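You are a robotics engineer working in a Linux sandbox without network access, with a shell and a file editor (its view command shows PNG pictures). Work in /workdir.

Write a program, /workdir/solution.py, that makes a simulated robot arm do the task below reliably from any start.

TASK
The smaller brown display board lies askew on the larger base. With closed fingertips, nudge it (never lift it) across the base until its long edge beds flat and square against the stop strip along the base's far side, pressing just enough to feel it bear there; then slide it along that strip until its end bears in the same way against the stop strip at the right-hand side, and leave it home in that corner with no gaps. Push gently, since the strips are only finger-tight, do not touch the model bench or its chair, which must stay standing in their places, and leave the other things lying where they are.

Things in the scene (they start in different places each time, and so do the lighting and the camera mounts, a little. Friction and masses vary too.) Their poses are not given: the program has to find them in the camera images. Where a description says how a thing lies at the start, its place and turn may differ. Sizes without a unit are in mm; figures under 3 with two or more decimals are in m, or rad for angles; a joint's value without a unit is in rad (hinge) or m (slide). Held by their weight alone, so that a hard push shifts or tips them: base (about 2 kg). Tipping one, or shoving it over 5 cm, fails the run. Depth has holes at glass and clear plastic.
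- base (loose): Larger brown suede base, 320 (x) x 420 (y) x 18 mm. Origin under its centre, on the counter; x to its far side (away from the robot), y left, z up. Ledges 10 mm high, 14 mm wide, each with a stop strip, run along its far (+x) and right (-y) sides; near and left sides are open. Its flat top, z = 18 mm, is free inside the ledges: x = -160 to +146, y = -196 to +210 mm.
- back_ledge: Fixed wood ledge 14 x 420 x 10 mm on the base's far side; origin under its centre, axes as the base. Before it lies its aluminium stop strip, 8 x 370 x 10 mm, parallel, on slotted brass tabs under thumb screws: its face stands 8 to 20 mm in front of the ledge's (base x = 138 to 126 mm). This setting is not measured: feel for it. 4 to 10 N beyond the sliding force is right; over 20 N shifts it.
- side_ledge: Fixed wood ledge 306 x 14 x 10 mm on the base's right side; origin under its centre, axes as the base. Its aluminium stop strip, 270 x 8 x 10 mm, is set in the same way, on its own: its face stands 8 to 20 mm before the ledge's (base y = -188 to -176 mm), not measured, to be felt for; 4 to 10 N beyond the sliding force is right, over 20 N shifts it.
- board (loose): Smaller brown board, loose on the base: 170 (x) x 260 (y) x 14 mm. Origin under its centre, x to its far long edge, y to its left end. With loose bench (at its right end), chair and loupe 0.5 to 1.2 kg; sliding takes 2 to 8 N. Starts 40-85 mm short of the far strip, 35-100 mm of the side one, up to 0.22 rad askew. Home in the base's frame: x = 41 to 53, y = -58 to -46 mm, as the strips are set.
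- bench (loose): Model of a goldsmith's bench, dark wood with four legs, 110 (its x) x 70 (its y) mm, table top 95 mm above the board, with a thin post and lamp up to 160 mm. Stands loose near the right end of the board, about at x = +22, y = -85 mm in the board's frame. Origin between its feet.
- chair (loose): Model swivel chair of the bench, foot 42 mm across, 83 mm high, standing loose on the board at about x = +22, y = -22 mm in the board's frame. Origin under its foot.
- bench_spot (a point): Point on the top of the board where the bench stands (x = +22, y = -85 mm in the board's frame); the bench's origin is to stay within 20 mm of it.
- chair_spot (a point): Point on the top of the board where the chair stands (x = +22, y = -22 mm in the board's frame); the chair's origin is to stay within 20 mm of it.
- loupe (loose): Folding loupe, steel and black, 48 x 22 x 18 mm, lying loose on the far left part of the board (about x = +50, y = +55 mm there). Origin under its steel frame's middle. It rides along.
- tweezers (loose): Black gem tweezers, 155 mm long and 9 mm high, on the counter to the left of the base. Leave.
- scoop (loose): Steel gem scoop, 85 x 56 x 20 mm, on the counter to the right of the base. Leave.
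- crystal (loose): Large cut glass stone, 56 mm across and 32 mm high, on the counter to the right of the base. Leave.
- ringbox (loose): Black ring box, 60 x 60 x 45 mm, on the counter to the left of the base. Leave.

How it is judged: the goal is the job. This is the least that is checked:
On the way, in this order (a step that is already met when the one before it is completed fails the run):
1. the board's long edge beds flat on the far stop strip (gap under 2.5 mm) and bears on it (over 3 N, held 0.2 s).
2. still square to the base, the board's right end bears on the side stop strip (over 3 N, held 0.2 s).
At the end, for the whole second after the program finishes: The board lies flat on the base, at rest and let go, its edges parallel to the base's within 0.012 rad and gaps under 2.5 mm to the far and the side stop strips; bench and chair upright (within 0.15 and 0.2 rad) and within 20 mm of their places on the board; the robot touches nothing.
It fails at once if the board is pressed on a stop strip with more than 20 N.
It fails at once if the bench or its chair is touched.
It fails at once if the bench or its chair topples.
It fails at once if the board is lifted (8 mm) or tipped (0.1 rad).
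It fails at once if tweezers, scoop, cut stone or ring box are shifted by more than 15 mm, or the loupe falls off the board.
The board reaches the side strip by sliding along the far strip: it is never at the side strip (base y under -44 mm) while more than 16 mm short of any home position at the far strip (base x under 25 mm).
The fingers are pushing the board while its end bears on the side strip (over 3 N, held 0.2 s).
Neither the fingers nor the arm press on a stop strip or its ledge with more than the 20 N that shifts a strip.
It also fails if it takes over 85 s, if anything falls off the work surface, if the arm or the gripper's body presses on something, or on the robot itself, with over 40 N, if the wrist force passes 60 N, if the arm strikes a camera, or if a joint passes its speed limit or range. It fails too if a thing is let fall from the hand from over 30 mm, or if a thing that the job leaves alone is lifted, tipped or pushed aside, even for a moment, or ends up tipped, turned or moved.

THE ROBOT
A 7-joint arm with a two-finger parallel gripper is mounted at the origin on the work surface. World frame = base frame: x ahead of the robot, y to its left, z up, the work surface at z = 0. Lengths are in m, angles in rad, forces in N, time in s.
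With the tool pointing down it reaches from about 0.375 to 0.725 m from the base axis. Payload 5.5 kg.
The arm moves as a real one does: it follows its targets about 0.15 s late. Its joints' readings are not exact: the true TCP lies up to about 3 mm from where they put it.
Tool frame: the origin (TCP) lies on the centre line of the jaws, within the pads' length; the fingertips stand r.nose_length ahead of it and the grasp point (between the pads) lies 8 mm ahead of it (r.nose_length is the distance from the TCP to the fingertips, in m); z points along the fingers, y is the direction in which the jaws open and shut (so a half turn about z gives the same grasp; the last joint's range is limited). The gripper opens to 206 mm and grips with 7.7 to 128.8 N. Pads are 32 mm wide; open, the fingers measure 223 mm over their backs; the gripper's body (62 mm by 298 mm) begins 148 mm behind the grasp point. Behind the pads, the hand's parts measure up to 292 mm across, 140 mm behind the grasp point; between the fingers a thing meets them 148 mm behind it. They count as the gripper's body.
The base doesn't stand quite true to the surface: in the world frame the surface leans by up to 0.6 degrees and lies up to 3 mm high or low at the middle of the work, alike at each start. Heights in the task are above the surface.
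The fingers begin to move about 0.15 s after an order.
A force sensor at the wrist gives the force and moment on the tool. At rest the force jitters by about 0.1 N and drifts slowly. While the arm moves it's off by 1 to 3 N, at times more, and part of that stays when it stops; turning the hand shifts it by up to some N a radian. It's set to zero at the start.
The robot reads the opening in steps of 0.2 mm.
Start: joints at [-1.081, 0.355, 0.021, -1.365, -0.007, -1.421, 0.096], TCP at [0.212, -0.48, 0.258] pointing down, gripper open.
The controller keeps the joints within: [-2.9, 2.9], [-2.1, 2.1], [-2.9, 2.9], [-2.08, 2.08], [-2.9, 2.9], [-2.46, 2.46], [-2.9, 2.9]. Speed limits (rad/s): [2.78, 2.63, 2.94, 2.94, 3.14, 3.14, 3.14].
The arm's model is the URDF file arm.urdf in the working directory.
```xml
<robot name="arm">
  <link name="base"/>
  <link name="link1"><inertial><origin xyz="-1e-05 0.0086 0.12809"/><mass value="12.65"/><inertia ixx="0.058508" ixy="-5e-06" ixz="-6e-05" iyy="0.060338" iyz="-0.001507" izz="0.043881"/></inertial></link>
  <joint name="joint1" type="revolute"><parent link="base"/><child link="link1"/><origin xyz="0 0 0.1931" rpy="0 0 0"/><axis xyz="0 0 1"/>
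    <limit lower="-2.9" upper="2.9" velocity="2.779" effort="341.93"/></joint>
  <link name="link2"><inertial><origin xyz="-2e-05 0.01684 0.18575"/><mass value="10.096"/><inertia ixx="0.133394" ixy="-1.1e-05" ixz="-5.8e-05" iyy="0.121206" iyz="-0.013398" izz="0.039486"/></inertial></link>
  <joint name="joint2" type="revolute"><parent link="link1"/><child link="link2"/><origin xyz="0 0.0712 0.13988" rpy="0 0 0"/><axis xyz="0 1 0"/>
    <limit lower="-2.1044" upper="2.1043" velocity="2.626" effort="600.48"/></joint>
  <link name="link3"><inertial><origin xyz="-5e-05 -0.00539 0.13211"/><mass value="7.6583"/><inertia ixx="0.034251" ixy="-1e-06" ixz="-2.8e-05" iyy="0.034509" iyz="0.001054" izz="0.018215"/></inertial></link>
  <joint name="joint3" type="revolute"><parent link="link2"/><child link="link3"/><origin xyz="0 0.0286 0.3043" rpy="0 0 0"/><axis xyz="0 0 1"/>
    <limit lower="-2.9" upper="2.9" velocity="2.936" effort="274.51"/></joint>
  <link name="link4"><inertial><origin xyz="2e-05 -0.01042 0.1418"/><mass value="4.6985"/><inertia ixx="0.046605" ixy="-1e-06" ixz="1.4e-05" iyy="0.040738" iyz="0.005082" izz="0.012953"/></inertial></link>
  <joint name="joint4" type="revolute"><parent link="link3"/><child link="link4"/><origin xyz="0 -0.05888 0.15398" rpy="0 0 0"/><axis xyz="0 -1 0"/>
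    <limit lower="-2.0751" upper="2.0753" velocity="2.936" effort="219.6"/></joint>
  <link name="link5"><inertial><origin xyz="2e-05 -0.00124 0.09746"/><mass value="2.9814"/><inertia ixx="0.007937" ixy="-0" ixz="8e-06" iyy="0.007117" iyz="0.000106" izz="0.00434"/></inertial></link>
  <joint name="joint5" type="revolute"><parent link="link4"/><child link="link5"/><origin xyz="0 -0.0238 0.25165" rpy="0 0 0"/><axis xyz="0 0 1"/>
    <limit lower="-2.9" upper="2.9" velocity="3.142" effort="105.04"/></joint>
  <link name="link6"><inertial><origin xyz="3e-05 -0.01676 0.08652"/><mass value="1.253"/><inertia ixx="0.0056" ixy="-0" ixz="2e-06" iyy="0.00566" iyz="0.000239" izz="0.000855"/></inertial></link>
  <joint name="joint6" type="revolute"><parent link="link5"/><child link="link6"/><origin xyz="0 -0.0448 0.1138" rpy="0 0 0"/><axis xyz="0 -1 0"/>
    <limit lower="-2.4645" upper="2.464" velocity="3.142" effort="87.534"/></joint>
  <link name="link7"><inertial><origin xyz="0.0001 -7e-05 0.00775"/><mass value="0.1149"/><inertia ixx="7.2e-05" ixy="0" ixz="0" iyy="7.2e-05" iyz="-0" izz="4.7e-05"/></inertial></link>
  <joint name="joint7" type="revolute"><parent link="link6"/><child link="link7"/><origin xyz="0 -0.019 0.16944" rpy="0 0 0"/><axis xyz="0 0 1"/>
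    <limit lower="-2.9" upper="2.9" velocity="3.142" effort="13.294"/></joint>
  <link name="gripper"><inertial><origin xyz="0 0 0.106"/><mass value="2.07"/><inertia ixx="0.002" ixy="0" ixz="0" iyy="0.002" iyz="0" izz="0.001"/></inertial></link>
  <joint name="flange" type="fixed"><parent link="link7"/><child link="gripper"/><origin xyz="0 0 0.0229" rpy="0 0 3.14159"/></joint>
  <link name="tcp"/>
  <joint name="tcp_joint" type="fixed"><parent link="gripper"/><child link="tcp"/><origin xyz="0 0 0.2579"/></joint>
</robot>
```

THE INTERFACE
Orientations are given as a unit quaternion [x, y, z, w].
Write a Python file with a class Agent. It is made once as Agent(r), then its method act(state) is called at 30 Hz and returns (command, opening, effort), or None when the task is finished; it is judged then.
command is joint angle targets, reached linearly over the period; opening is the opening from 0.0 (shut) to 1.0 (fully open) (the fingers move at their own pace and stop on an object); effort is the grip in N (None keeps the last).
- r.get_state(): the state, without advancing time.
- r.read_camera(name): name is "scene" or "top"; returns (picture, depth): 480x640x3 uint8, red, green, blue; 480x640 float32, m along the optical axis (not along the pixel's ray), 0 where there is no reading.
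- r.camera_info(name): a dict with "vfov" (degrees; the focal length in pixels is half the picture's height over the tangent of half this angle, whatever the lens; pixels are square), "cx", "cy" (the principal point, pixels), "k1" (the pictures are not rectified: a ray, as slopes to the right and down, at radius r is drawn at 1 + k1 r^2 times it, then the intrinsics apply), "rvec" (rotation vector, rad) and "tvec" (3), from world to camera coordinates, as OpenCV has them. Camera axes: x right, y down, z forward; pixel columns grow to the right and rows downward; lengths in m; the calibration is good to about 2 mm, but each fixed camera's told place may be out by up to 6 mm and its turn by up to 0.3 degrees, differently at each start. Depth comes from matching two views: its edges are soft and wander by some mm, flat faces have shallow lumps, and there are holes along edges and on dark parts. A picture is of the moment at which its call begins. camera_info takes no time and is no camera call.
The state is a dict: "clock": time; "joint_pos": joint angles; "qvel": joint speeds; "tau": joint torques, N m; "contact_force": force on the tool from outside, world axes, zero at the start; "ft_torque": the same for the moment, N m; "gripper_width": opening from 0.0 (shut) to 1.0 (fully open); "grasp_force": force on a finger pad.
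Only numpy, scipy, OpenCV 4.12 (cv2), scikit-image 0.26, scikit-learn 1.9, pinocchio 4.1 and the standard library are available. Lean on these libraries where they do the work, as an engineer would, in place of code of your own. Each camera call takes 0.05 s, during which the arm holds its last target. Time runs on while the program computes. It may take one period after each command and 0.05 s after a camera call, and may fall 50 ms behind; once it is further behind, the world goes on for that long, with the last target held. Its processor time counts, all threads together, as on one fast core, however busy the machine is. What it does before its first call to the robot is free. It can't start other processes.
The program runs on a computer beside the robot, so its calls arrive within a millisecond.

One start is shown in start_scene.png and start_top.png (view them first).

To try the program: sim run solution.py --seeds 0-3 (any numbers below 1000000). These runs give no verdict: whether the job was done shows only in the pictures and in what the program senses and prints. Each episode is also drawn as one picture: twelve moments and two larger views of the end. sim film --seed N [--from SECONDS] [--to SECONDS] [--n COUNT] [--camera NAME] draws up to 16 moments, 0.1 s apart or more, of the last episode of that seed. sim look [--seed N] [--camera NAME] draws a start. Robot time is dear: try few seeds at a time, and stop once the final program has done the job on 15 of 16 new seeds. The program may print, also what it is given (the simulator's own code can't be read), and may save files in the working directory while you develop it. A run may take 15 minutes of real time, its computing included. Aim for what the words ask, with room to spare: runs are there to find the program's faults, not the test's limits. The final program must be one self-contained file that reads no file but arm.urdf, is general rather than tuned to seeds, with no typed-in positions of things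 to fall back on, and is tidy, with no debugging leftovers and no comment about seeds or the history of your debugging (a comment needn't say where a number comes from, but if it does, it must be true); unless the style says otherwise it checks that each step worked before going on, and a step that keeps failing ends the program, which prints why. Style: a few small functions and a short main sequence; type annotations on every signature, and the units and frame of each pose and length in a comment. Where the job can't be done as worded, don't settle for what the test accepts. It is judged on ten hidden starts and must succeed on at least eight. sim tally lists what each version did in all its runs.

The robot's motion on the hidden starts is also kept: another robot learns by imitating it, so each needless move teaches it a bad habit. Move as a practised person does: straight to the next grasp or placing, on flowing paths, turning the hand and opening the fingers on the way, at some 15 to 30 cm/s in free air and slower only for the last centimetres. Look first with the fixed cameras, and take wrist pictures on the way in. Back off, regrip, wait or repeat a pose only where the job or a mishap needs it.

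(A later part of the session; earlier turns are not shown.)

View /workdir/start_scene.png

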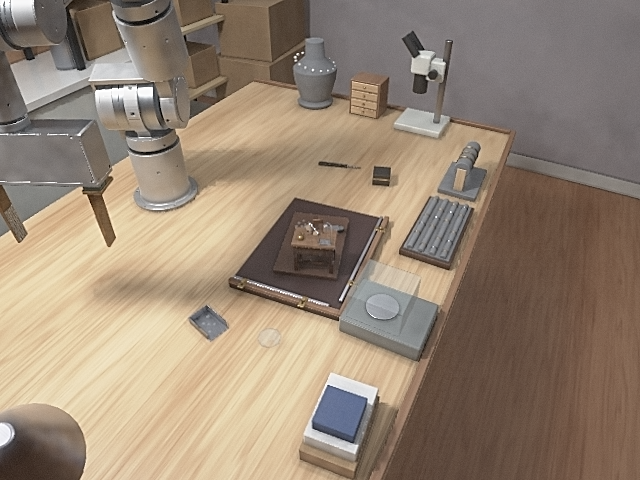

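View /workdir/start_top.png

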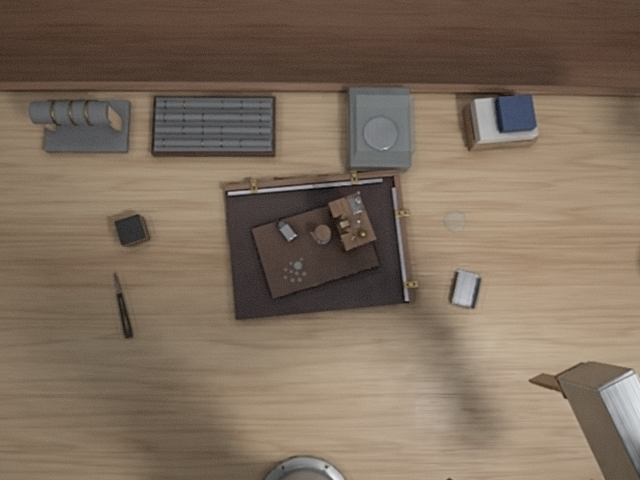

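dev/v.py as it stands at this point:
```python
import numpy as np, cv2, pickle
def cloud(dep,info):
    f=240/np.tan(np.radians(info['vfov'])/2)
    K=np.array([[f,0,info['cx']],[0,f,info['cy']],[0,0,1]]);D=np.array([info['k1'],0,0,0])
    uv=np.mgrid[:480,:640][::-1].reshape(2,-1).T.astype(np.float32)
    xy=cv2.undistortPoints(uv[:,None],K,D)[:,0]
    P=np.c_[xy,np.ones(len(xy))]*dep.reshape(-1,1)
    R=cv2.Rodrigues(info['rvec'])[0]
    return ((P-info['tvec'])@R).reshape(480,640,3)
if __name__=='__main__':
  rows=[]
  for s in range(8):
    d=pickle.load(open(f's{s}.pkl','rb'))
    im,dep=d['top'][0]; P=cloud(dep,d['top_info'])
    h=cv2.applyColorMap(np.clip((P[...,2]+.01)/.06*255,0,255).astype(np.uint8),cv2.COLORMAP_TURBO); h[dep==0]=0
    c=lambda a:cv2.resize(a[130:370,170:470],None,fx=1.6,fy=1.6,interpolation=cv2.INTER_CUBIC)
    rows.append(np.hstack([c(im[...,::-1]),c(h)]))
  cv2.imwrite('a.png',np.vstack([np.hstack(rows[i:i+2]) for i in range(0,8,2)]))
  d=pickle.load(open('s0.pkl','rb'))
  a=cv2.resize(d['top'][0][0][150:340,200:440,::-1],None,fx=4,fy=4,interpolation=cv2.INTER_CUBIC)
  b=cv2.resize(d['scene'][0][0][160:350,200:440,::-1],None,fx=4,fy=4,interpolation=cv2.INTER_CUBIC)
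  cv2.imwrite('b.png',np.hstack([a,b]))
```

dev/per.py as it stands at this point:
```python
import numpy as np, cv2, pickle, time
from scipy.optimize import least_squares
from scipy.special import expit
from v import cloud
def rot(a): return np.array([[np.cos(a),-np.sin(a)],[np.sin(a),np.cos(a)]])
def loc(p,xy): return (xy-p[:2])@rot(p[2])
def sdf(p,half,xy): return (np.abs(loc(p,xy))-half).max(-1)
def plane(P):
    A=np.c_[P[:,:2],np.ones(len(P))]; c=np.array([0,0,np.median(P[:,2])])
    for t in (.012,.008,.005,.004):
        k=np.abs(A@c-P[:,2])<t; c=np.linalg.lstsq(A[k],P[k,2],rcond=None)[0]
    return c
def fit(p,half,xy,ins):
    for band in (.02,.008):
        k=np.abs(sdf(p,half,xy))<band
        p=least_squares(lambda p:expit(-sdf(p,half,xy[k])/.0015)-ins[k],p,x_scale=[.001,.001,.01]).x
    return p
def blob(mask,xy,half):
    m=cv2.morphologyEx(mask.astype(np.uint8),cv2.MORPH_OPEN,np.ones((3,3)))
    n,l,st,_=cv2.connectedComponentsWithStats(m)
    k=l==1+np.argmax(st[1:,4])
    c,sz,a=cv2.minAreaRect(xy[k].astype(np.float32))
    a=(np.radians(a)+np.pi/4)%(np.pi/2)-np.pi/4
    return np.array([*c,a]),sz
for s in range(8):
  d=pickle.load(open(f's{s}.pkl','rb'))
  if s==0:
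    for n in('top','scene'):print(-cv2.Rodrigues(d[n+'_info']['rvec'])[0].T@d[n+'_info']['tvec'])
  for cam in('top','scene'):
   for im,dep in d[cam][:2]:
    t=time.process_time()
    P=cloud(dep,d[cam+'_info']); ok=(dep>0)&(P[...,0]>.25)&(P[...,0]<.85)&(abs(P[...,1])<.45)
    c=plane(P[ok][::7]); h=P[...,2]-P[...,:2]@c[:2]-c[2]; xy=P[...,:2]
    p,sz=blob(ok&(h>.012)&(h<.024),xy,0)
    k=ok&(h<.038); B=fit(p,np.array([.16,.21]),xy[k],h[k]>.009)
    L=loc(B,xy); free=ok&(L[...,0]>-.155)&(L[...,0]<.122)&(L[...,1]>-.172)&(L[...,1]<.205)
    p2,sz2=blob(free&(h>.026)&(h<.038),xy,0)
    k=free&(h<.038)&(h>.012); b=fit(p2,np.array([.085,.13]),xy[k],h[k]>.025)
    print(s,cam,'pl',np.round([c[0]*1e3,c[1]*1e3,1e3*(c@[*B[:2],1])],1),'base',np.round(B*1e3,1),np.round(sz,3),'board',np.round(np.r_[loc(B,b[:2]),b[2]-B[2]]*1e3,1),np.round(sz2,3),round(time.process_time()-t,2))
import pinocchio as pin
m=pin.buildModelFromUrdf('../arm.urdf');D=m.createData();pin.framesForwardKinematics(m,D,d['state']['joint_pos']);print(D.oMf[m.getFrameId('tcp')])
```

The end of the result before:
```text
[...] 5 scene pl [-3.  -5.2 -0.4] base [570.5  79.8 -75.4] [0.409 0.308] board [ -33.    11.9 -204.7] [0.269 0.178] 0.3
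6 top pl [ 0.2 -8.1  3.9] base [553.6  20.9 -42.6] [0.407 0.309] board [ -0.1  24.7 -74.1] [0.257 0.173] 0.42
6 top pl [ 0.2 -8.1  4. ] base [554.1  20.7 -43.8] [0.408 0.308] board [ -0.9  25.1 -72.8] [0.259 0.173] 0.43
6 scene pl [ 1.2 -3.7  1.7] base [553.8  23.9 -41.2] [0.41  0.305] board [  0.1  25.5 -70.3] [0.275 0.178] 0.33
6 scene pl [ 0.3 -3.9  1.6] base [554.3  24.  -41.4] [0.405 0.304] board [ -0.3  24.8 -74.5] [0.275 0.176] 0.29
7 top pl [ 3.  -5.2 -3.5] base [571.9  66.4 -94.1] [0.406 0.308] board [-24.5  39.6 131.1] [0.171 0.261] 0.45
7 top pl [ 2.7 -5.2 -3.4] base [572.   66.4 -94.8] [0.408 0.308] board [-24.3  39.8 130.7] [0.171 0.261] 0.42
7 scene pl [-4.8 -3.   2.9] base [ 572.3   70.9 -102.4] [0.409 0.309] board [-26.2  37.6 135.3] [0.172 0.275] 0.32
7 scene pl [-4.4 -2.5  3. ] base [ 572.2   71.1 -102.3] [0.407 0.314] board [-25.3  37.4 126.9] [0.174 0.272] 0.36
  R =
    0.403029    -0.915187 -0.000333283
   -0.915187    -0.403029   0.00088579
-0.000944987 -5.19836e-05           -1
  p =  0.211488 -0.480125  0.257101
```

```bash
cd /workdir/dev; cat > exp1.py <<'E'
import numpy as np, cv2, pickle, pinocchio as pin
from scipy.optimize import least_squares
from scipy.special import expit
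def cloud(dep,info):
    f=240/np.tan(np.radians(info['vfov'])/2)
    K=np.array([[f,0,info['cx']],[0,f,info['cy']],[0,0,1]]);D=np.array([info['k1'],0,0,0])
    uv=np.mgrid[:480,:640][::-1].reshape(2,-1).T.astype(np.float32)
    xy=cv2.undistortPoints(uv[:,None],K,D)[:,0]
    P=np.c_[xy,np.ones(len(xy))]*dep.reshape(-1,1)
    R=cv2.Rodrigues(info['rvec'])[0]
    return ((P-info['tvec'])@R).reshape(480,640,3)
exec(open('/workdir/dev/per.py').read().split('from v import cloud')[1].split('for s in range')[0])
class Agent:
    def __init__(s,r):
        s.r=r; s.m=pin.buildModelFromUrdf('arm.urdf'); s.d=s.m.createData(); s.f=s.m.getFrameId('tcp'); s.g=s.main(); s.log=[]; s.ph=''; s.pics={}
    def fk(s,q):
        pin.framesForwardKinematics(s.m,s.d,q); return s.d.oMf[s.f].copy()
    def ik(s,p,yaw):
        R=pin.rpy.rpyToMatrix(np.pi,0,yaw); q=s.q
        for _ in range(3):
            T=s.fk(q); J=pin.computeFrameJacobian(s.m,s.d,q,s.f,pin.LOCAL_WORLD_ALIGNED)
            q=q+np.linalg.lstsq(J,np.r_[p+[0,0,.019]-T.translation,pin.log3(R@T.rotation.T)],rcond=None)[0]
        s.q=q; s.p=p; s.yaw=yaw; return q
    def act(s,st):
        s.st=st; s.F=st['contact_force']; s.tip=s.fk(st['joint_pos']).act(np.array([0,0,.019]))
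        q=next(s.g,None)
        s.log.append((s.ph,st['clock'],*s.p,*s.tip,*s.F,*st['ft_torque'],st['gripper_width']))
        if q is None: pickle.dump((s.log,s.B,s.b,s.pics),open('/workdir/dev/log.pkl','wb')); return None
        return q,0.,40.
    def move(s,p,yaw,T):
        p0,y0=s.p,s.yaw
        for u in np.linspace(0,1,int(T*30)+1)[1:]:
            u=u**3*(10-15*u+6*u*u); yield s.ik(p0+(p-p0)*u,y0+(yaw-y0)*u)
    def hold(s,T):
        for _ in range(int(T*30)): yield s.q
    def snap(s,n): s.pics[n]={c:(s.r.read_camera(c),s.r.camera_info(c)) for c in('top','scene')}
    def main(s):
        im,dep=s.r.read_camera('top')
        P=cloud(dep,s.r.camera_info('top')); ok=(dep>0)&(P[...,0]>.25)&(P[...,0]<.85)&(abs(P[...,1])<.45)
        c=plane(P[ok][::7]); h=P[...,2]-P[...,:2]@c[:2]-c[2]; xy=P[...,:2]
        p,sz=blob(ok&(h>.012)&(h<.024),xy,0)
        k=ok&(h<.038); B=fit(p,np.array([.16,.21]),xy[k],h[k]>.009)
        L=loc(B,xy); free=ok&(L[...,0]>-.155)&(L[...,0]<.122)&(L[...,1]>-.172)&(L[...,1]<.205)
        p2,sz2=blob(free&(h>.026)&(h<.038),xy,0)
        k=free&(h<.038)&(h>.012); b=fit(p2,np.array([.085,.13]),xy[k],h[k]>.025)
        s.B,s.b=B,b; s.snap('start')
        s.q=s.st['joint_pos']; s.p=s.tip; R=s.fk(s.q).rotation; s.yaw=np.arctan2(R[1,0],R[0,0])
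        ex=np.r_[rot(B[2])[:,0],0]; ey=np.r_[rot(B[2])[:,1],0]; ez=np.array([0,0,1.])
        sk=b[2]-B[2]
        c=b[:2]+rot(b[2])@[-.085,-.022+.2*sk]
        g=np.r_[c,.06]-ex*.036
        s.ph='go'; yield from s.move(g,B[2],3.); yield from s.move(g-ez*.03,B[2],.8); yield from s.hold(.6)
        s.ph='down'; F0=s.F
        while s.F[2]-F0[2]<1.5 and s.p[2]>0.005: yield s.ik(s.p-ez*.004/30,s.yaw)
        s.ph='downhold'; yield from s.hold(.6)
        s.ph='up'; yield from s.move(s.p+ez*.005,s.yaw,.4); yield from s.hold(.5); F0=s.F
        s.snap('low')
        s.ph='push'
        while (s.F-F0)@ex>-11 and loc(B,s.p[:2])[0]<-.04:
            yield s.ik(s.p+ex*(.02 if loc(B,s.p[:2])[0]<-.075 else .004)/30,s.yaw)
        s.ph='pushhold'; yield from s.hold(1.); s.snap('far')
        s.ph='back'; yield from s.move(s.p-ex*.015,s.yaw,.6); yield from s.hold(.5)
        l=loc(B,b[:2]); yl=l[1]+.13+.035; cur=loc(B,s.p[:2]); z=s.p[2]
        W=lambda x,y,z:np.r_[B[:2]+rot(B[2])@[x,y],z]
        s.ph='round'; yield from s.move(W(cur[0],yl,z+.003),s.yaw,1.5); yield from s.move(W(cur[0]+.015+.016+.04,yl,z),s.yaw,1.); yield from s.hold(.5); F0=s.F
        s.snap('left'); s.ph='slide'
        while (s.F-F0)@ey<12 and loc(B,s.p[:2])[1]>.07:
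            yield s.ik(s.p+(-ey+.02*ex)*(.02 if loc(B,s.p[:2])[1]>.105 else .004)/30,s.yaw)
        s.ph='slidehold'; yield from s.hold(1.); s.snap('side')
        s.ph='off'; yield from s.move(s.p+ey*.015,s.yaw,.6); yield from s.move(s.p+ey*.05+ez*.08,s.yaw,1.); yield from s.hold(.4); s.snap('end')
E
cd ..; sim run dev/exp1.py --seeds 0; ls pics; python3 -c "import matplotlib; print(matplotlib.__version__)"
```

```text
seed 0: ran (31.67 s, 0.12 s of it while the program computed)
  peaks (forces smoothed over 0.04 s; joint_speed as a share of its limit): {'wrist_N': 21.99, 'joint_speed': 0.23}
seed 0 drawn, picture: /workdir/pics/film_9_0.png
1 run
film_9_0.png
Traceback (most recent call last):
  File "<string>", line 1, in <module>
    import matplotlib; print(matplotlib.__version__)
    ^^^^^^^^^^^^^^^^^
ModuleNotFoundError: No module named 'matplotlib'
```

View /workdir/pics/film_9_0.png

```bash
cd /workdir/dev; cat > show.py <<'E'
import pickle,numpy as np,cv2
exec(open('/workdir/dev/per.py').read().split('from v import cloud')[1].split('for s in range')[0].replace('def plane','def _p'))
log,B,b,pics=pickle.load(open('log.pkl','rb'))
n=0;last=None
for i,r in enumerate(log):
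    n=n+1 if r[0]==last else 0; last=r[0]
    nxt=i+8<len(log) and log[i+8][0]!=r[0]
    if n%8==0 or (r[0] in('down','push','slide') and nxt) or (r[0].endswith('hold') and n<9):
        a=np.array(r[2:]);f=lambda v:' '.join(f'{x:7.2f}' for x in v)
        print(f'{r[0]:9s}{r[1]:6.2f} c',f(np.r_[loc(B,a[:2]),a[2]]*1e3),' t',f(np.r_[loc(B,a[3:5]),a[5]]*1e3),' F',f(np.r_[a[6:8]@rot(B[2]),a[8]]),' M',f(a[9:12]))
cv2.imwrite('a.png',np.vstack([np.hstack([pics[n][c][0][0][100:400,130:510,::-1] for n in ('low','far','left','side','end')]) for c in('top','scene')]))
E
python3 -c "import numpy" && sed -i 's/^import pickle,numpy as np,cv2/import pickle,numpy as np,cv2/' show.py && python3 show.py
```

View /workdir/dev/a.png

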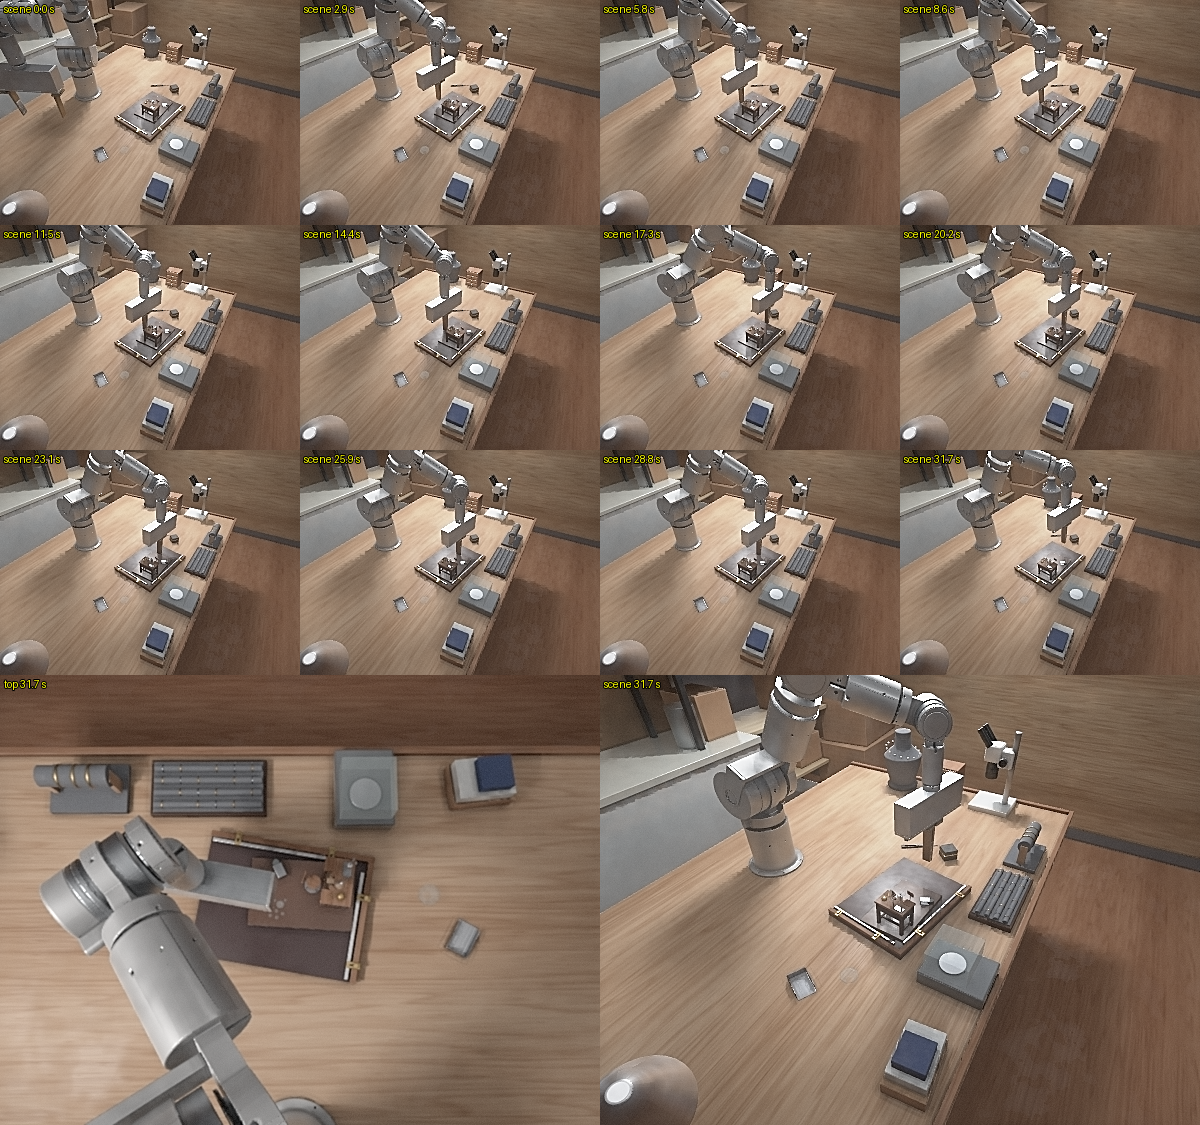

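```text
go         0.00 c -273.02 -567.36  238.10  t -273.03 -567.37  238.10  F    0.00    0.00    0.00  M   -0.00   -0.00   -0.01
go         0.54 c -271.77 -562.25  236.58  t -272.90 -567.52  238.28  F   -0.04   -0.44   -0.21  M   -0.03    0.01    0.00
go         0.81 c -265.71 -537.62  229.24  t -270.46 -556.84  234.74  F   -1.05   -1.00   -0.12  M   -0.06    0.07   -0.01
go         1.07 c -253.17 -486.65  214.07  t -262.80 -522.46  224.63  F   -1.11   -0.22    0.20  M   -0.08    0.07   -0.00
go         1.34 c -234.54 -410.90  191.51  t -248.78 -462.45  206.71  F   -2.04   -0.55   -1.05  M   -0.09    0.08   -0.00
go         1.61 c -211.66 -317.89  163.82  t -227.99 -378.83  181.98  F   -2.49    0.55    0.65  M   -0.07    0.10    0.01
go         1.88 c -187.26 -218.73  134.29  t -204.61 -282.77  153.43  F   -2.86   -0.78   -0.06  M   -0.02    0.13    0.01
go         2.14 c -164.38 -125.72  106.59  t -179.63 -185.69  126.75  F   -5.14   -0.19    0.21  M    0.00    0.14    0.03
go         2.41 c -145.75  -49.97   84.04  t -157.79  -98.20  101.16  F   -3.46   -0.96   -0.08  M    0.03    0.08    0.03
go         2.67 c -133.21    1.00   68.86  t -145.52  -32.14   78.97  F   -5.38   -1.26   -0.74  M    0.01    0.19    0.05
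go         2.94 c -127.15   25.63   61.52  t -131.17   11.35   66.25  F   -4.76   -1.23   -0.35  M    0.03    0.15    0.05
go         3.21 c -125.90   30.74   60.00  t -126.84   27.71   60.63  F   -5.96   -2.92   -0.41  M   -0.04    0.20    0.04
go         3.48 c -125.89   30.75   55.43  t -125.53   30.00   60.08  F   -6.47   -3.12    0.20  M   -0.08    0.28    0.06
go         3.74 c -125.89   30.75   38.26  t -122.43   34.46   51.38  F   -5.85   -2.68    0.16  M   -0.03    0.19    0.05
go         4.01 c -125.89   30.75   30.02  t -127.12   31.01   32.85  F   -6.34   -2.66   -0.71  M   -0.10    0.25    0.05
go         4.28 c -125.89   30.75   30.00  t -125.76   31.25   30.05  F   -5.73   -2.70    0.07  M   -0.06    0.22    0.05
go         4.54 c -125.89   30.75   30.00  t -125.67   31.01   30.01  F   -5.90   -2.70   -0.11  M   -0.07    0.22    0.07
down       4.67 c -125.89   30.75   29.87  t -126.05   30.78   29.85  F   -6.16   -2.84   -0.37  M   -0.07    0.24    0.04
down       4.94 c -125.89   30.75   28.80  t -125.45   30.77   29.80  F   -5.85   -2.69   -0.08  M   -0.06    0.22    0.05
down       5.21 c -125.89   30.75   27.73  t -125.65   30.68   28.79  F   -6.19   -3.23   -0.24  M   -0.08    0.24    0.05
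down       5.47 c -125.89   30.75   26.67  t -125.91   30.78   27.35  F   -6.14   -3.03   -0.06  M   -0.07    0.22    0.05
down       5.74 c -125.89   30.75   25.60  t -125.89   30.76   26.29  F   -5.78   -3.08    0.04  M   -0.07    0.23    0.05
down       6.01 c -125.89   30.75   24.53  t -125.89   30.75   25.21  F   -5.99   -2.83   -0.09  M   -0.09    0.22    0.05
down       6.28 c -125.89   30.75   23.47  t -125.89   30.75   24.15  F   -5.96   -2.89   -0.28  M   -0.08    0.23    0.05
down       6.54 c -125.89   30.75   22.40  t -125.89   30.75   23.08  F   -6.01   -2.92   -0.09  M   -0.08    0.23    0.03
down       6.81 c -125.89   30.75   21.33  t -125.89   30.75   22.01  F   -5.99   -2.89   -0.17  M   -0.07    0.22    0.04
down       7.08 c -125.89   30.75   20.27  t -125.89   30.75   20.95  F   -6.18   -2.74   -0.09  M   -0.08    0.23    0.05
down       7.34 c -125.89   30.75   19.20  t -125.89   30.75   19.88  F   -5.89   -2.91   -0.11  M   -0.08    0.24    0.06
down       7.61 c -125.89   30.75   18.13  t -125.89   30.75   18.81  F   -5.78   -2.70   -0.28  M   -0.08    0.21    0.04
down       7.71 c -125.89   30.75   17.73  t -125.89   30.75   18.41  F   -5.85   -2.60   -0.20  M   -0.07    0.21    0.05
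down       7.74 c -125.89   30.75   17.60  t -125.89   30.75   18.28  F   -5.78   -2.54   -0.18  M   -0.08    0.22    0.05
down       7.78 c -125.89   30.75   17.47  t -125.89   30.75   18.14  F   -5.74   -2.50   -0.21  M   -0.08    0.22    0.06
down       7.81 c -125.89   30.75   17.33  t -125.89   30.75   18.01  F   -5.61   -2.59   -0.37  M   -0.07    0.21    0.05
down       7.84 c -125.89   30.75   17.20  t -125.89   30.75   17.88  F   -5.61   -2.61   -0.13  M   -0.07    0.21    0.05
down       7.88 c -125.89   30.75   17.07  t -125.90   30.75   17.74  F   -5.65   -2.45   -0.23  M   -0.07    0.21    0.04
down       7.91 c -125.89   30.75   16.93  t -125.89   30.75   17.61  F   -5.71   -2.55   -0.12  M   -0.06    0.23    0.04
down       7.94 c -125.89   30.75   16.80  t -125.89   30.75   17.48  F   -5.71   -2.54   -0.10  M   -0.07    0.21    0.06
downhold   7.97 c -125.89   30.75   16.80  t -125.89   30.75   17.35  F   -6.27   -2.79    2.89  M   -0.06    0.34    0.04
downhold   8.01 c -125.89   30.75   16.80  t -125.88   30.74   17.29  F   -9.10   -1.86   18.73  M    0.33    1.22    0.04
downhold   8.04 c -125.89   30.75   16.80  t -125.88   30.74   17.27  F   -9.98   -2.10   22.43  M    0.23    1.48    0.05
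downhold   8.07 c -125.89   30.75   16.80  t -125.88   30.74   17.28  F  -10.15   -2.39   21.94  M    0.15    1.63    0.05
downhold   8.11 c -125.89   30.75   16.80  t -125.88   30.75   17.28  F  -10.38   -2.72   21.60  M    0.11    1.71    0.03
downhold   8.14 c -125.89   30.75   16.80  t -125.88   30.75   17.28  F  -10.56   -2.71   21.61  M    0.14    1.72    0.03
downhold   8.18 c -125.89   30.75   16.80  t -125.88   30.75   17.28  F  -10.47   -2.51   21.32  M    0.16    1.70    0.03
downhold   8.21 c -125.89   30.75   16.80  t -125.88   30.75   17.28  F  -10.52   -2.48   21.44  M    0.18    1.70    0.03
downhold   8.24 c -125.89   30.75   16.80  t -125.88   30.75   17.28  F  -10.56   -2.50   21.32  M    0.18    1.69    0.04
downhold   8.51 c -125.89   30.75   16.80  t -125.88   30.75   17.28  F  -10.59   -2.44   21.13  M    0.20    1.72    0.04
up         8.57 c -125.89   30.75   16.83  t -125.88   30.75   17.28  F  -10.57   -2.58   21.21  M    0.19    1.72    0.04
up         8.84 c -125.89   30.75   21.28  t -125.88   30.75   17.28  F  -10.53   -2.52   21.26  M    0.19    1.71    0.04
up         9.11 c -125.89   30.75   21.80  t -127.20   29.57   17.55  F   -6.06   -3.46   -0.30  M   -0.11    0.21    0.03
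up         9.38 c -125.89   30.75   21.80  t -126.64   30.12   20.64  F   -5.58   -2.96    0.17  M   -0.10    0.20    0.05
push       9.47 c -125.23   30.75   21.80  t -126.10   30.80   21.37  F   -5.76   -2.97    0.02  M   -0.07    0.21    0.03
push       9.84 c -119.89   30.75   21.80  t -122.70   31.01   23.39  F   -5.94   -3.01    0.21  M   -0.08    0.24    0.05
push      10.11 c -114.56   30.75   21.80  t -117.72   31.55   22.90  F   -6.12   -2.89    0.17  M   -0.07    0.24    0.06
push      10.38 c -109.23   30.75   21.80  t -112.84   30.91   21.80  F   -9.30   -2.37    1.10  M    0.34    1.47    0.11
push      10.64 c -103.89   30.75   21.80  t -109.54   30.45   21.43  F  -14.55   -3.20    5.80  M    0.49    2.64    0.12
push      10.91 c  -98.56   30.75   21.80  t -103.74   30.47   21.47  F  -12.80   -2.74    3.26  M    0.36    2.21    0.11
push      11.18 c  -93.23   30.75   21.80  t  -98.53   30.46   21.46  F  -13.99   -2.99    3.25  M    0.36    2.30    0.11
push      11.44 c  -87.89   30.75   21.80  t  -93.17   30.48   21.46  F  -13.47   -3.10    2.96  M    0.36    2.29    0.10
push      11.71 c  -82.56   30.75   21.80  t  -87.84   30.49   21.45  F  -13.24   -2.86    3.67  M    0.35    2.24    0.11
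push      11.97 c  -77.23   30.75   21.80  t  -82.51   30.50   21.45  F  -12.84   -3.04    3.18  M    0.36    2.25    0.11
push      12.24 c  -74.03   30.75   21.80  t  -77.20   30.54   21.45  F  -12.88   -2.76    3.06  M    0.28    2.18    0.09
push      12.34 c  -73.63   30.75   21.80  t  -75.89   30.62   21.44  F  -13.03   -2.56    3.42  M    0.31    2.18    0.10
push      12.38 c  -73.49   30.75   21.80  t  -75.74   30.61   21.43  F  -13.74   -2.29    3.95  M    0.42    2.30    0.11
push      12.41 c  -73.36   30.75   21.80  t  -75.69   30.60   21.41  F  -14.57   -2.11    4.82  M    0.56    2.45    0.12
push      12.44 c  -73.23   30.75   21.80  t  -75.69   30.60   21.40  F  -14.73   -1.93    5.54  M    0.57    2.50    0.13
push      12.47 c  -73.09   30.75   21.80  t  -75.69   30.60   21.40  F  -14.96   -2.26    5.96  M    0.52    2.57    0.12
push      12.51 c  -72.96   30.75   21.80  t  -75.68   30.60   21.40  F  -15.19   -2.13    5.96  M    0.55    2.69    0.13
push      12.54 c  -72.83   30.75   21.80  t  -75.67   30.60   21.40  F  -15.77   -2.16    6.29  M    0.64    2.83    0.14
push      12.57 c  -72.69   30.75   21.80  t  -75.66   30.59   21.40  F  -16.38   -1.95    7.05  M    0.71    3.01    0.14
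pushhold  12.61 c  -72.69   30.75   21.80  t  -75.64   30.59   21.39  F  -17.02   -1.91    7.64  M    0.77    3.17    0.14
pushhold  12.64 c  -72.69   30.75   21.80  t  -75.63   30.59   21.38  F  -17.65   -1.85    8.56  M    0.81    3.36    0.15
pushhold  12.68 c  -72.69   30.75   21.80  t  -75.60   30.59   21.37  F  -16.55   -2.37    7.05  M    0.59    2.97    0.14
pushhold  12.71 c  -72.69   30.75   21.80  t  -75.37   30.58   21.39  F  -15.10   -2.16    5.94  M    0.58    2.66    0.13
pushhold  12.74 c  -72.69   30.75   21.80  t  -75.10   30.53   21.42  F  -13.71   -2.08    4.35  M    0.56    2.32    0.13
pushhold  12.78 c  -72.69   30.75   21.80  t  -74.89   30.51   21.44  F  -13.08   -2.00    2.94  M    0.47    2.15    0.11
pushhold  12.81 c  -72.69   30.75   21.80  t  -74.74   30.50   21.45  F  -12.42   -1.81    2.39  M    0.40    2.05    0.10
pushhold  12.84 c  -72.69   30.75   21.80  t  -74.66   30.49   21.46  F  -12.35   -2.19    2.27  M    0.40    1.99    0.10
pushhold  12.88 c  -72.69   30.75   21.80  t  -74.62   30.48   21.45  F  -12.63   -2.00    2.42  M    0.44    2.05    0.13
pushhold  13.14 c  -72.69   30.75   21.80  t  -74.62   30.48   21.44  F  -12.56   -1.88    2.74  M    0.52    2.06    0.12
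pushhold  13.41 c  -72.69   30.75   21.80  t  -74.62   30.48   21.44  F  -12.67   -2.09    2.61  M    0.50    2.07    0.11
back      13.61 c  -72.72   30.75   21.80  t  -74.62   30.48   21.44  F  -12.62   -1.82    2.76  M    0.50    2.06    0.12
back      13.97 c  -80.19   30.75   21.80  t  -74.64   30.47   21.44  F  -11.93   -1.65    3.41  M    0.53    1.84    0.11
back      14.24 c  -87.67   30.75   21.80  t  -83.90   28.76   20.45  F   -6.62   -3.42   -0.25  M   -0.10    0.28    0.04
back      14.51 c  -87.69   30.75   21.80  t  -87.55   30.54   21.99  F   -5.81   -2.99    0.16  M   -0.08    0.22    0.04
back      14.78 c  -87.69   30.75   21.80  t  -87.59   30.76   21.92  F   -5.82   -3.15   -0.18  M   -0.09    0.22    0.05
round     14.81 c  -87.69   30.77   21.80  t  -87.59   30.77   21.92  F   -5.76   -3.07   -0.18  M   -0.08    0.22    0.04
round     15.07 c  -87.69   40.89   21.97  t  -87.94   31.76   21.91  F   -5.94   -3.65    0.08  M   -0.15    0.24    0.05
round     15.34 c  -87.69   79.75   22.64  t  -86.81   50.41   23.54  F   -6.37   -4.69   -0.62  M   -0.24    0.26    0.05
round     15.61 c  -87.69  136.40   23.61  t  -87.17  100.18   23.45  F   -5.16   -3.21    0.13  M   -0.09    0.23    0.05
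round     15.88 c  -87.69  184.53   24.43  t  -87.36  157.40   24.49  F   -5.59   -2.21   -0.25  M   -0.01    0.23    0.05
round     16.14 c  -87.69  204.80   24.78  t  -87.81  196.26   24.71  F   -5.76   -1.90   -0.15  M    0.01    0.21    0.05
round     16.41 c  -86.33  205.87   24.74  t  -87.73  204.84   24.67  F   -6.47   -3.00    0.16  M   -0.06    0.24    0.06
round     16.68 c  -65.16  205.87   23.85  t  -82.93  206.66   24.86  F   -7.48   -2.54    0.30  M   -0.05    0.34    0.05
round     16.94 c  -31.60  205.87   22.43  t  -52.82  207.61   23.52  F   -5.83   -3.60   -0.50  M   -0.09    0.22    0.03
round     17.21 c  -16.88  205.87   21.81  t  -22.92  207.49   21.75  F   -5.00   -2.92   -0.48  M   -0.08    0.13    0.06
round     17.48 c  -16.69  205.87   21.80  t  -17.54  205.89   21.40  F   -6.07   -3.18   -0.33  M   -0.09    0.24    0.04
round     17.74 c  -16.69  205.87   21.80  t  -17.57  205.74   21.42  F   -6.25   -3.56   -0.39  M   -0.10    0.23    0.04
slide     17.81 c  -16.68  205.20   21.80  t  -17.50  205.80   21.47  F   -6.23   -3.44   -0.47  M   -0.09    0.24    0.05
slide     18.18 c  -16.57  199.87   21.80  t  -15.64  203.78   21.74  F   -5.51   -2.79   -0.24  M   -0.05    0.17    0.05
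slide     18.44 c  -16.47  194.54   21.80  t  -16.91  197.82   20.84  F   -5.94   -3.29    0.06  M   -0.09    0.21    0.05
slide     18.71 c  -16.36  189.20   21.80  t  -16.38  193.17   22.04  F   -6.02   -2.77    0.10  M   -0.09    0.22    0.04
slide     18.98 c  -16.25  183.87   21.80  t  -16.37  187.32   21.78  F   -5.99   -3.25   -0.35  M   -0.09    0.22    0.05
slide     19.24 c  -16.15  178.54   21.80  t  -16.21  181.95   21.82  F   -6.43   -2.58    0.06  M   -0.06    0.23    0.04
slide     19.51 c  -16.04  173.20   21.80  t  -16.11  176.60   21.81  F   -5.81   -2.92    0.02  M   -0.09    0.23    0.04
slide     19.77 c  -15.93  167.87   21.80  t  -16.01  172.42   21.83  F   -6.74    2.84   -0.41  M    1.51    0.15    0.11
slide     20.04 c  -15.83  162.54   21.80  t  -16.00  166.74   21.84  F   -7.15    2.43   -0.03  M    1.48    0.23    0.12
slide     20.31 c  -15.72  157.20   21.80  t  -15.86  161.41   21.86  F   -6.95    2.54   -0.39  M    1.47    0.22    0.14
slide     20.57 c  -15.61  151.87   21.80  t  -15.75  156.22   21.87  F   -6.61    3.13   -0.11  M    1.71    0.21    0.13
slide     20.84 c  -15.51  146.54   21.80  t  -15.65  151.01   21.89  F   -6.97    3.04    0.26  M    1.70    0.20    0.13
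slide     21.11 c  -15.40  141.20   21.80  t  -15.52  145.71   21.90  F   -6.77    3.31    0.57  M    1.74    0.21    0.12
slide     21.38 c  -15.29  135.87   21.80  t  -15.39  140.41   21.92  F   -7.27    3.54    0.89  M    1.77    0.18    0.15
slide     21.64 c  -15.19  130.54   21.80  t  -15.27  135.11   21.93  F   -6.99    3.95    0.12  M    1.80    0.18    0.13
slide     21.91 c  -15.08  125.20   21.80  t  -15.14  129.81   21.95  F   -6.91    3.60    1.28  M    1.83    0.18    0.15
slide     22.18 c  -14.97  119.87   21.80  t  -15.01  124.52   21.96  F   -7.12    3.69    0.81  M    1.86    0.17    0.14
slide     22.44 c  -14.87  114.54   21.80  t  -14.89  119.22   21.98  F   -7.09    4.24    1.10  M    1.90    0.16    0.14
slide     22.71 c  -14.76  109.20   21.80  t  -14.76  113.93   21.99  F   -6.68    4.07    1.15  M    1.93    0.16    0.14
slide     22.98 c  -14.67  104.40   21.80  t  -14.64  108.64   22.00  F   -7.28    4.13    1.52  M    1.98    0.15    0.14
slide     23.24 c  -14.64  103.34   21.80  t  -14.56  105.04   22.02  F   -7.42    3.82    1.52  M    1.95    0.20    0.16
slide     23.51 c  -14.62  102.27   21.80  t  -14.53  104.29   22.02  F   -7.28    4.44    1.68  M    2.00    0.16    0.14
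slide     23.77 c  -14.60  101.20   21.80  t  -14.50  103.22   22.02  F   -7.21    4.16    1.84  M    2.00    0.17    0.16
slide     24.04 c  -14.58  100.14   21.80  t  -14.48  102.16   22.03  F   -7.26    4.25    1.37  M    2.02    0.17    0.16
slide     24.31 c  -14.56   99.07   21.80  t  -14.46  101.10   22.03  F   -6.95    4.00    1.54  M    2.02    0.15    0.16
slide     24.57 c  -14.54   98.00   21.80  t  -14.43  100.05   22.03  F   -7.00    4.31    1.79  M    2.04    0.15    0.14
slide     24.84 c  -14.52   96.94   21.80  t  -14.41   98.99   22.03  F   -7.08    4.56    1.98  M    2.04    0.16    0.14
slide     25.11 c  -14.49   95.87   21.80  t  -14.38   97.93   22.04  F   -7.30    4.38    1.57  M    2.04    0.17    0.14
slide     25.38 c  -14.47   94.80   21.80  t  -14.35   96.87   22.04  F   -7.24    4.40    1.89  M    2.05    0.16    0.13
slide     25.64 c  -14.45   93.74   21.80  t  -14.33   95.81   22.04  F   -7.29    4.55    1.98  M    2.06    0.16    0.14
slide     25.91 c  -14.43   92.67   21.80  t  -14.30   94.76   22.05  F   -7.30    4.47    2.33  M    2.07    0.15    0.15
slide     26.18 c  -14.41   91.60   21.80  t  -14.28   93.70   22.05  F   -7.16    4.47    2.27  M    2.09    0.15    0.15
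slide     26.44 c  -14.39   90.54   21.80  t  -14.25   92.64   22.05  F   -7.23    4.20    2.25  M    2.08    0.15    0.15
slide     26.71 c  -14.37   89.47   21.80  t  -14.23   91.58   22.05  F   -7.35    4.27    1.99  M    2.11    0.18    0.16
slide     26.91 c  -14.35   88.67   21.80  t  -14.20   91.08   22.06  F   -7.59    5.84    2.06  M    2.55    0.16    0.18
slide     26.94 c  -14.35   88.54   21.80  t  -14.19   91.04   22.07  F   -7.68    6.27    1.98  M    2.67    0.13    0.18
slide     26.98 c  -14.35   88.40   21.80  t  -14.18   91.01   22.07  F   -7.74    6.55    2.10  M    2.79    0.14    0.18
slide     27.01 c  -14.34   88.27   21.80  t  -14.18   90.99   22.07  F   -7.56    6.83    2.12  M    2.90    0.13    0.20
slide     27.04 c  -14.34   88.14   21.80  t  -14.17   90.96   22.08  F   -7.68    7.24    2.19  M    3.01    0.10    0.21
slide     27.07 c  -14.34   88.00   21.80  t  -14.16   90.94   22.08  F   -7.67    7.69    1.82  M    3.11    0.10    0.21
slide     27.11 c  -14.33   87.87   21.80  t  -14.15   90.91   22.08  F   -7.57    8.18    1.89  M    3.23    0.08    0.19
slide     27.14 c  -14.33   87.74   21.80  t  -14.14   90.89   22.08  F   -7.68    8.32    1.68  M    3.33    0.08    0.21
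slidehold 27.18 c  -14.33   87.74   21.80  t  -14.14   90.86   22.09  F   -7.67    8.86    1.70  M    3.45    0.06    0.22
slidehold 27.21 c  -14.33   87.74   21.80  t  -14.12   90.84   22.09  F   -7.89    9.22    1.61  M    3.55    0.05    0.23
slidehold 27.24 c  -14.33   87.74   21.80  t  -14.11   90.82   22.09  F   -7.74    9.79    1.59  M    3.66    0.04    0.23
slidehold 27.27 c  -14.33   87.74   21.80  t  -14.10   90.80   22.10  F   -7.55    9.95    1.56  M    3.75   -0.00    0.22
slidehold 27.31 c  -14.33   87.74   21.80  t  -14.10   90.79   22.10  F   -7.61   10.03    1.29  M    3.80   -0.00    0.23
slidehold 27.34 c  -14.33   87.74   21.80  t  -14.09   90.78   22.10  F   -7.51   10.22    1.33  M    3.82   -0.02    0.24
slidehold 27.38 c  -14.33   87.74   21.80  t  -14.09   90.78   22.10  F   -7.64   10.20    1.17  M    3.83   -0.01    0.21
slidehold 27.41 c  -14.33   87.74   21.80  t  -14.09   90.78   22.10  F   -7.62   10.04    1.38  M    3.82   -0.02    0.23
slidehold 27.44 c  -14.33   87.74   21.80  t  -14.09   90.78   22.10  F   -7.73   10.26    1.26  M    3.80   -0.02    0.23
slidehold 27.71 c  -14.33   87.74   21.80  t  -14.09   90.78   22.10  F   -7.70   10.17    1.38  M    3.83    0.00    0.22
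slidehold 27.98 c  -14.33   87.74   21.80  t  -14.09   90.78   22.10  F   -7.77   10.23    1.10  M    3.81   -0.01    0.24
off       28.18 c  -14.33   87.76   21.80  t  -14.09   90.78   22.10  F   -7.56   10.08    1.30  M    3.79    0.01    0.23
off       28.54 c  -14.33   95.24   21.80  t  -14.09   90.78   22.10  F   -7.37   10.15    1.06  M    3.82   -0.02    0.23
off       28.81 c  -14.33  102.71   21.80  t  -13.46   95.29   23.57  F   -6.18   -2.98    0.38  M   -0.08    0.25    0.06
off       29.07 c  -14.33  107.07   28.74  t  -14.06  100.61   22.26  F   -5.65   -3.32   -0.61  M   -0.07    0.24    0.05
off       29.34 c  -14.33  127.74   61.80  t  -15.31  110.14   35.00  F   -6.12   -3.08   -0.74  M   -0.16    0.23    0.04
off       29.61 c  -14.33  148.40   94.86  t  -12.78  135.97   74.73  F   -6.52   -1.63   -0.61  M   -0.05    0.20    0.05
off       29.88 c  -14.33  152.74  101.80  t  -12.94  152.37   99.24  F   -6.05   -1.78    0.63  M   -0.00    0.22    0.06
off       30.14 c  -14.33  152.74  101.80  t  -14.74  152.12  100.96  F   -5.91   -2.90    0.13  M   -0.08    0.22    0.05
```

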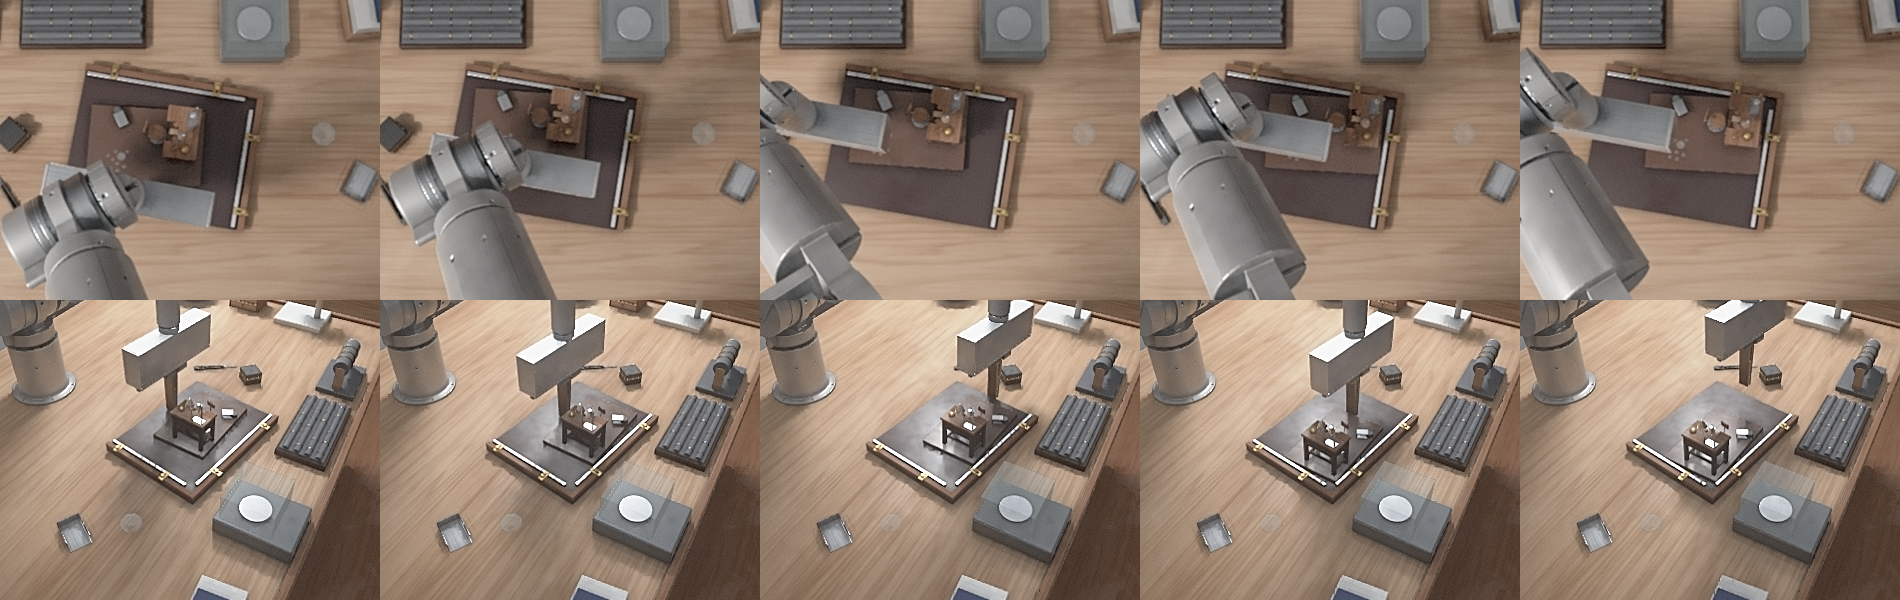

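```bash
cd /workdir/dev; cp log.pkl log_exp1.pkl; python3 - <<'E'
s=open('exp1.py').read()
s=s.split("        s.ph='down'")[0].replace("yield from s.move(g-ez*.03,B[2],.8)","yield from s.move(g-ez*.037,B[2],.8)").replace("B[2],3.)","B[2],2.5)")
s+='''        W=lambda x,y,z:np.r_[B[:2]+rot(B[2])@[x,y],z]
        for k in range(2):
            F0=s.F
            while s.F[2]-F0[2]<1.5 and s.p[2]>0.01: yield s.ik(s.p-ez*.0025/30,s.yaw)
            print('touch',np.round(s.tip*1e3,1))
            yield from s.move(s.p+ez*.03,s.yaw,.5)
            if k: break
            yield from s.move(W(-.1,.197,.05),s.yaw,1.2); yield from s.move(W(0,.197,.022),s.yaw,1.); yield from s.hold(.6)
'''
open('exp2.py','w').write(s)
E
cd ..; sim run dev/exp2.py --seeds 1-3; cd dev
cat > comp.py <<'E'
import pickle,numpy as np,pinocchio as pin,os
os.chdir('..');exec(open('dev/exp1.py').read())
log,B,b,_=pickle.load(open('dev/log_exp1.pkl','rb'))
a=Agent(None);a.q=np.array([-1.081,0.355,0.021,-1.365,-0.007,-1.421,0.096])
R=np.eye(3);R[:2,:2]=rot(B[2])
for i,r in enumerate(log):
    a.ik(np.array(r[2:5]),-1.156+(B[2]+1.156)*min(1,i/90))
    if r[0].endswith('hold') and log[i+1][0]!=r[0]:
        J=pin.computeFrameJacobian(a.m,a.d,a.q,a.f,pin.LOCAL_WORLD_ALIGNED); J=J[:3]+np.cross(J[3:].T,[0,0,-.019]).T
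        F=np.array(r[8:11])@R-[-5.9,-2.9,-.1]; d=(np.array(r[5:8])-r[2:5])@R*1e3
        C=R.T@J@np.diag(1/a.m.effortLimit)@J.T@R
        print(r[0],a.q.round(2),F.round(2),d.round(2),(C@F*1e3).round(2));print((C*1e3).round(2))
E
python3 comp.py
```

```text
seed 1: ran (16.57 s, 0.12 s of it while the program computed)
  peaks (forces smoothed over 0.04 s; joint_speed as a share of its limit): {'wrist_N': 8.46, 'joint_speed': 0.26}
  printed:
    touch [478.4  81.2  32.5]
    touch [551.5 279.2  16.5]
seed 2: ran (16.66 s, 0.14 s of it while the program computed)
  peaks (forces smoothed over 0.04 s; joint_speed as a share of its limit): {'wrist_N': 8.15, 'joint_speed': 0.24}
  printed:
    touch [473.  -54.1  35.8]
    touch [579.  131.7  17. ]
seed 3: ran (16.7 s, 0.15 s of it while the program computed)
  peaks (forces smoothed over 0.04 s; joint_speed as a share of its limit): {'wrist_N': 8.93, 'joint_speed': 0.27}
  printed:
    touch [477.5 -57.8  38.5]
    touch [556.4 168.3  16.9]
seed 1 drawn, picture: /workdir/pics/film_12_1.png
seed 2 drawn, picture: /workdir/pics/film_12_2.png
seed 3 drawn, picture: /workdir/pics/film_12_3.png
3 run
downhold [-0.12  0.38  0.51 -2.04 -0.26 -0.79  0.72] [-4.61  0.44 21.36] [ 0.02 -0.01  0.48] [5.07 2.59 9.38]
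[[4.13 1.33 1.1 ]
 [1.33 3.64 0.33]
 [1.1  0.33 0.67]]
pushhold [-0.16  0.46  0.53 -1.89 -0.29 -0.87  0.69] [-6.69  0.88  2.65] [-1.93 -0.27 -0.36] [-24.08  -2.77  -5.53]
[[4.2  1.04 1.18]
 [1.04 3.92 0.29]
 [1.18 0.29 0.79]]
slidehold [-0.1   0.59  0.57 -1.67 -0.37 -1.    0.77] [-1.69 13.11  1.25] [0.24 3.04 0.3 ] [ 2.77 59.06  3.74]
[[4.07 0.62 1.23]
 [0.62 4.55 0.35]
 [1.23 0.35 0.98]]
```

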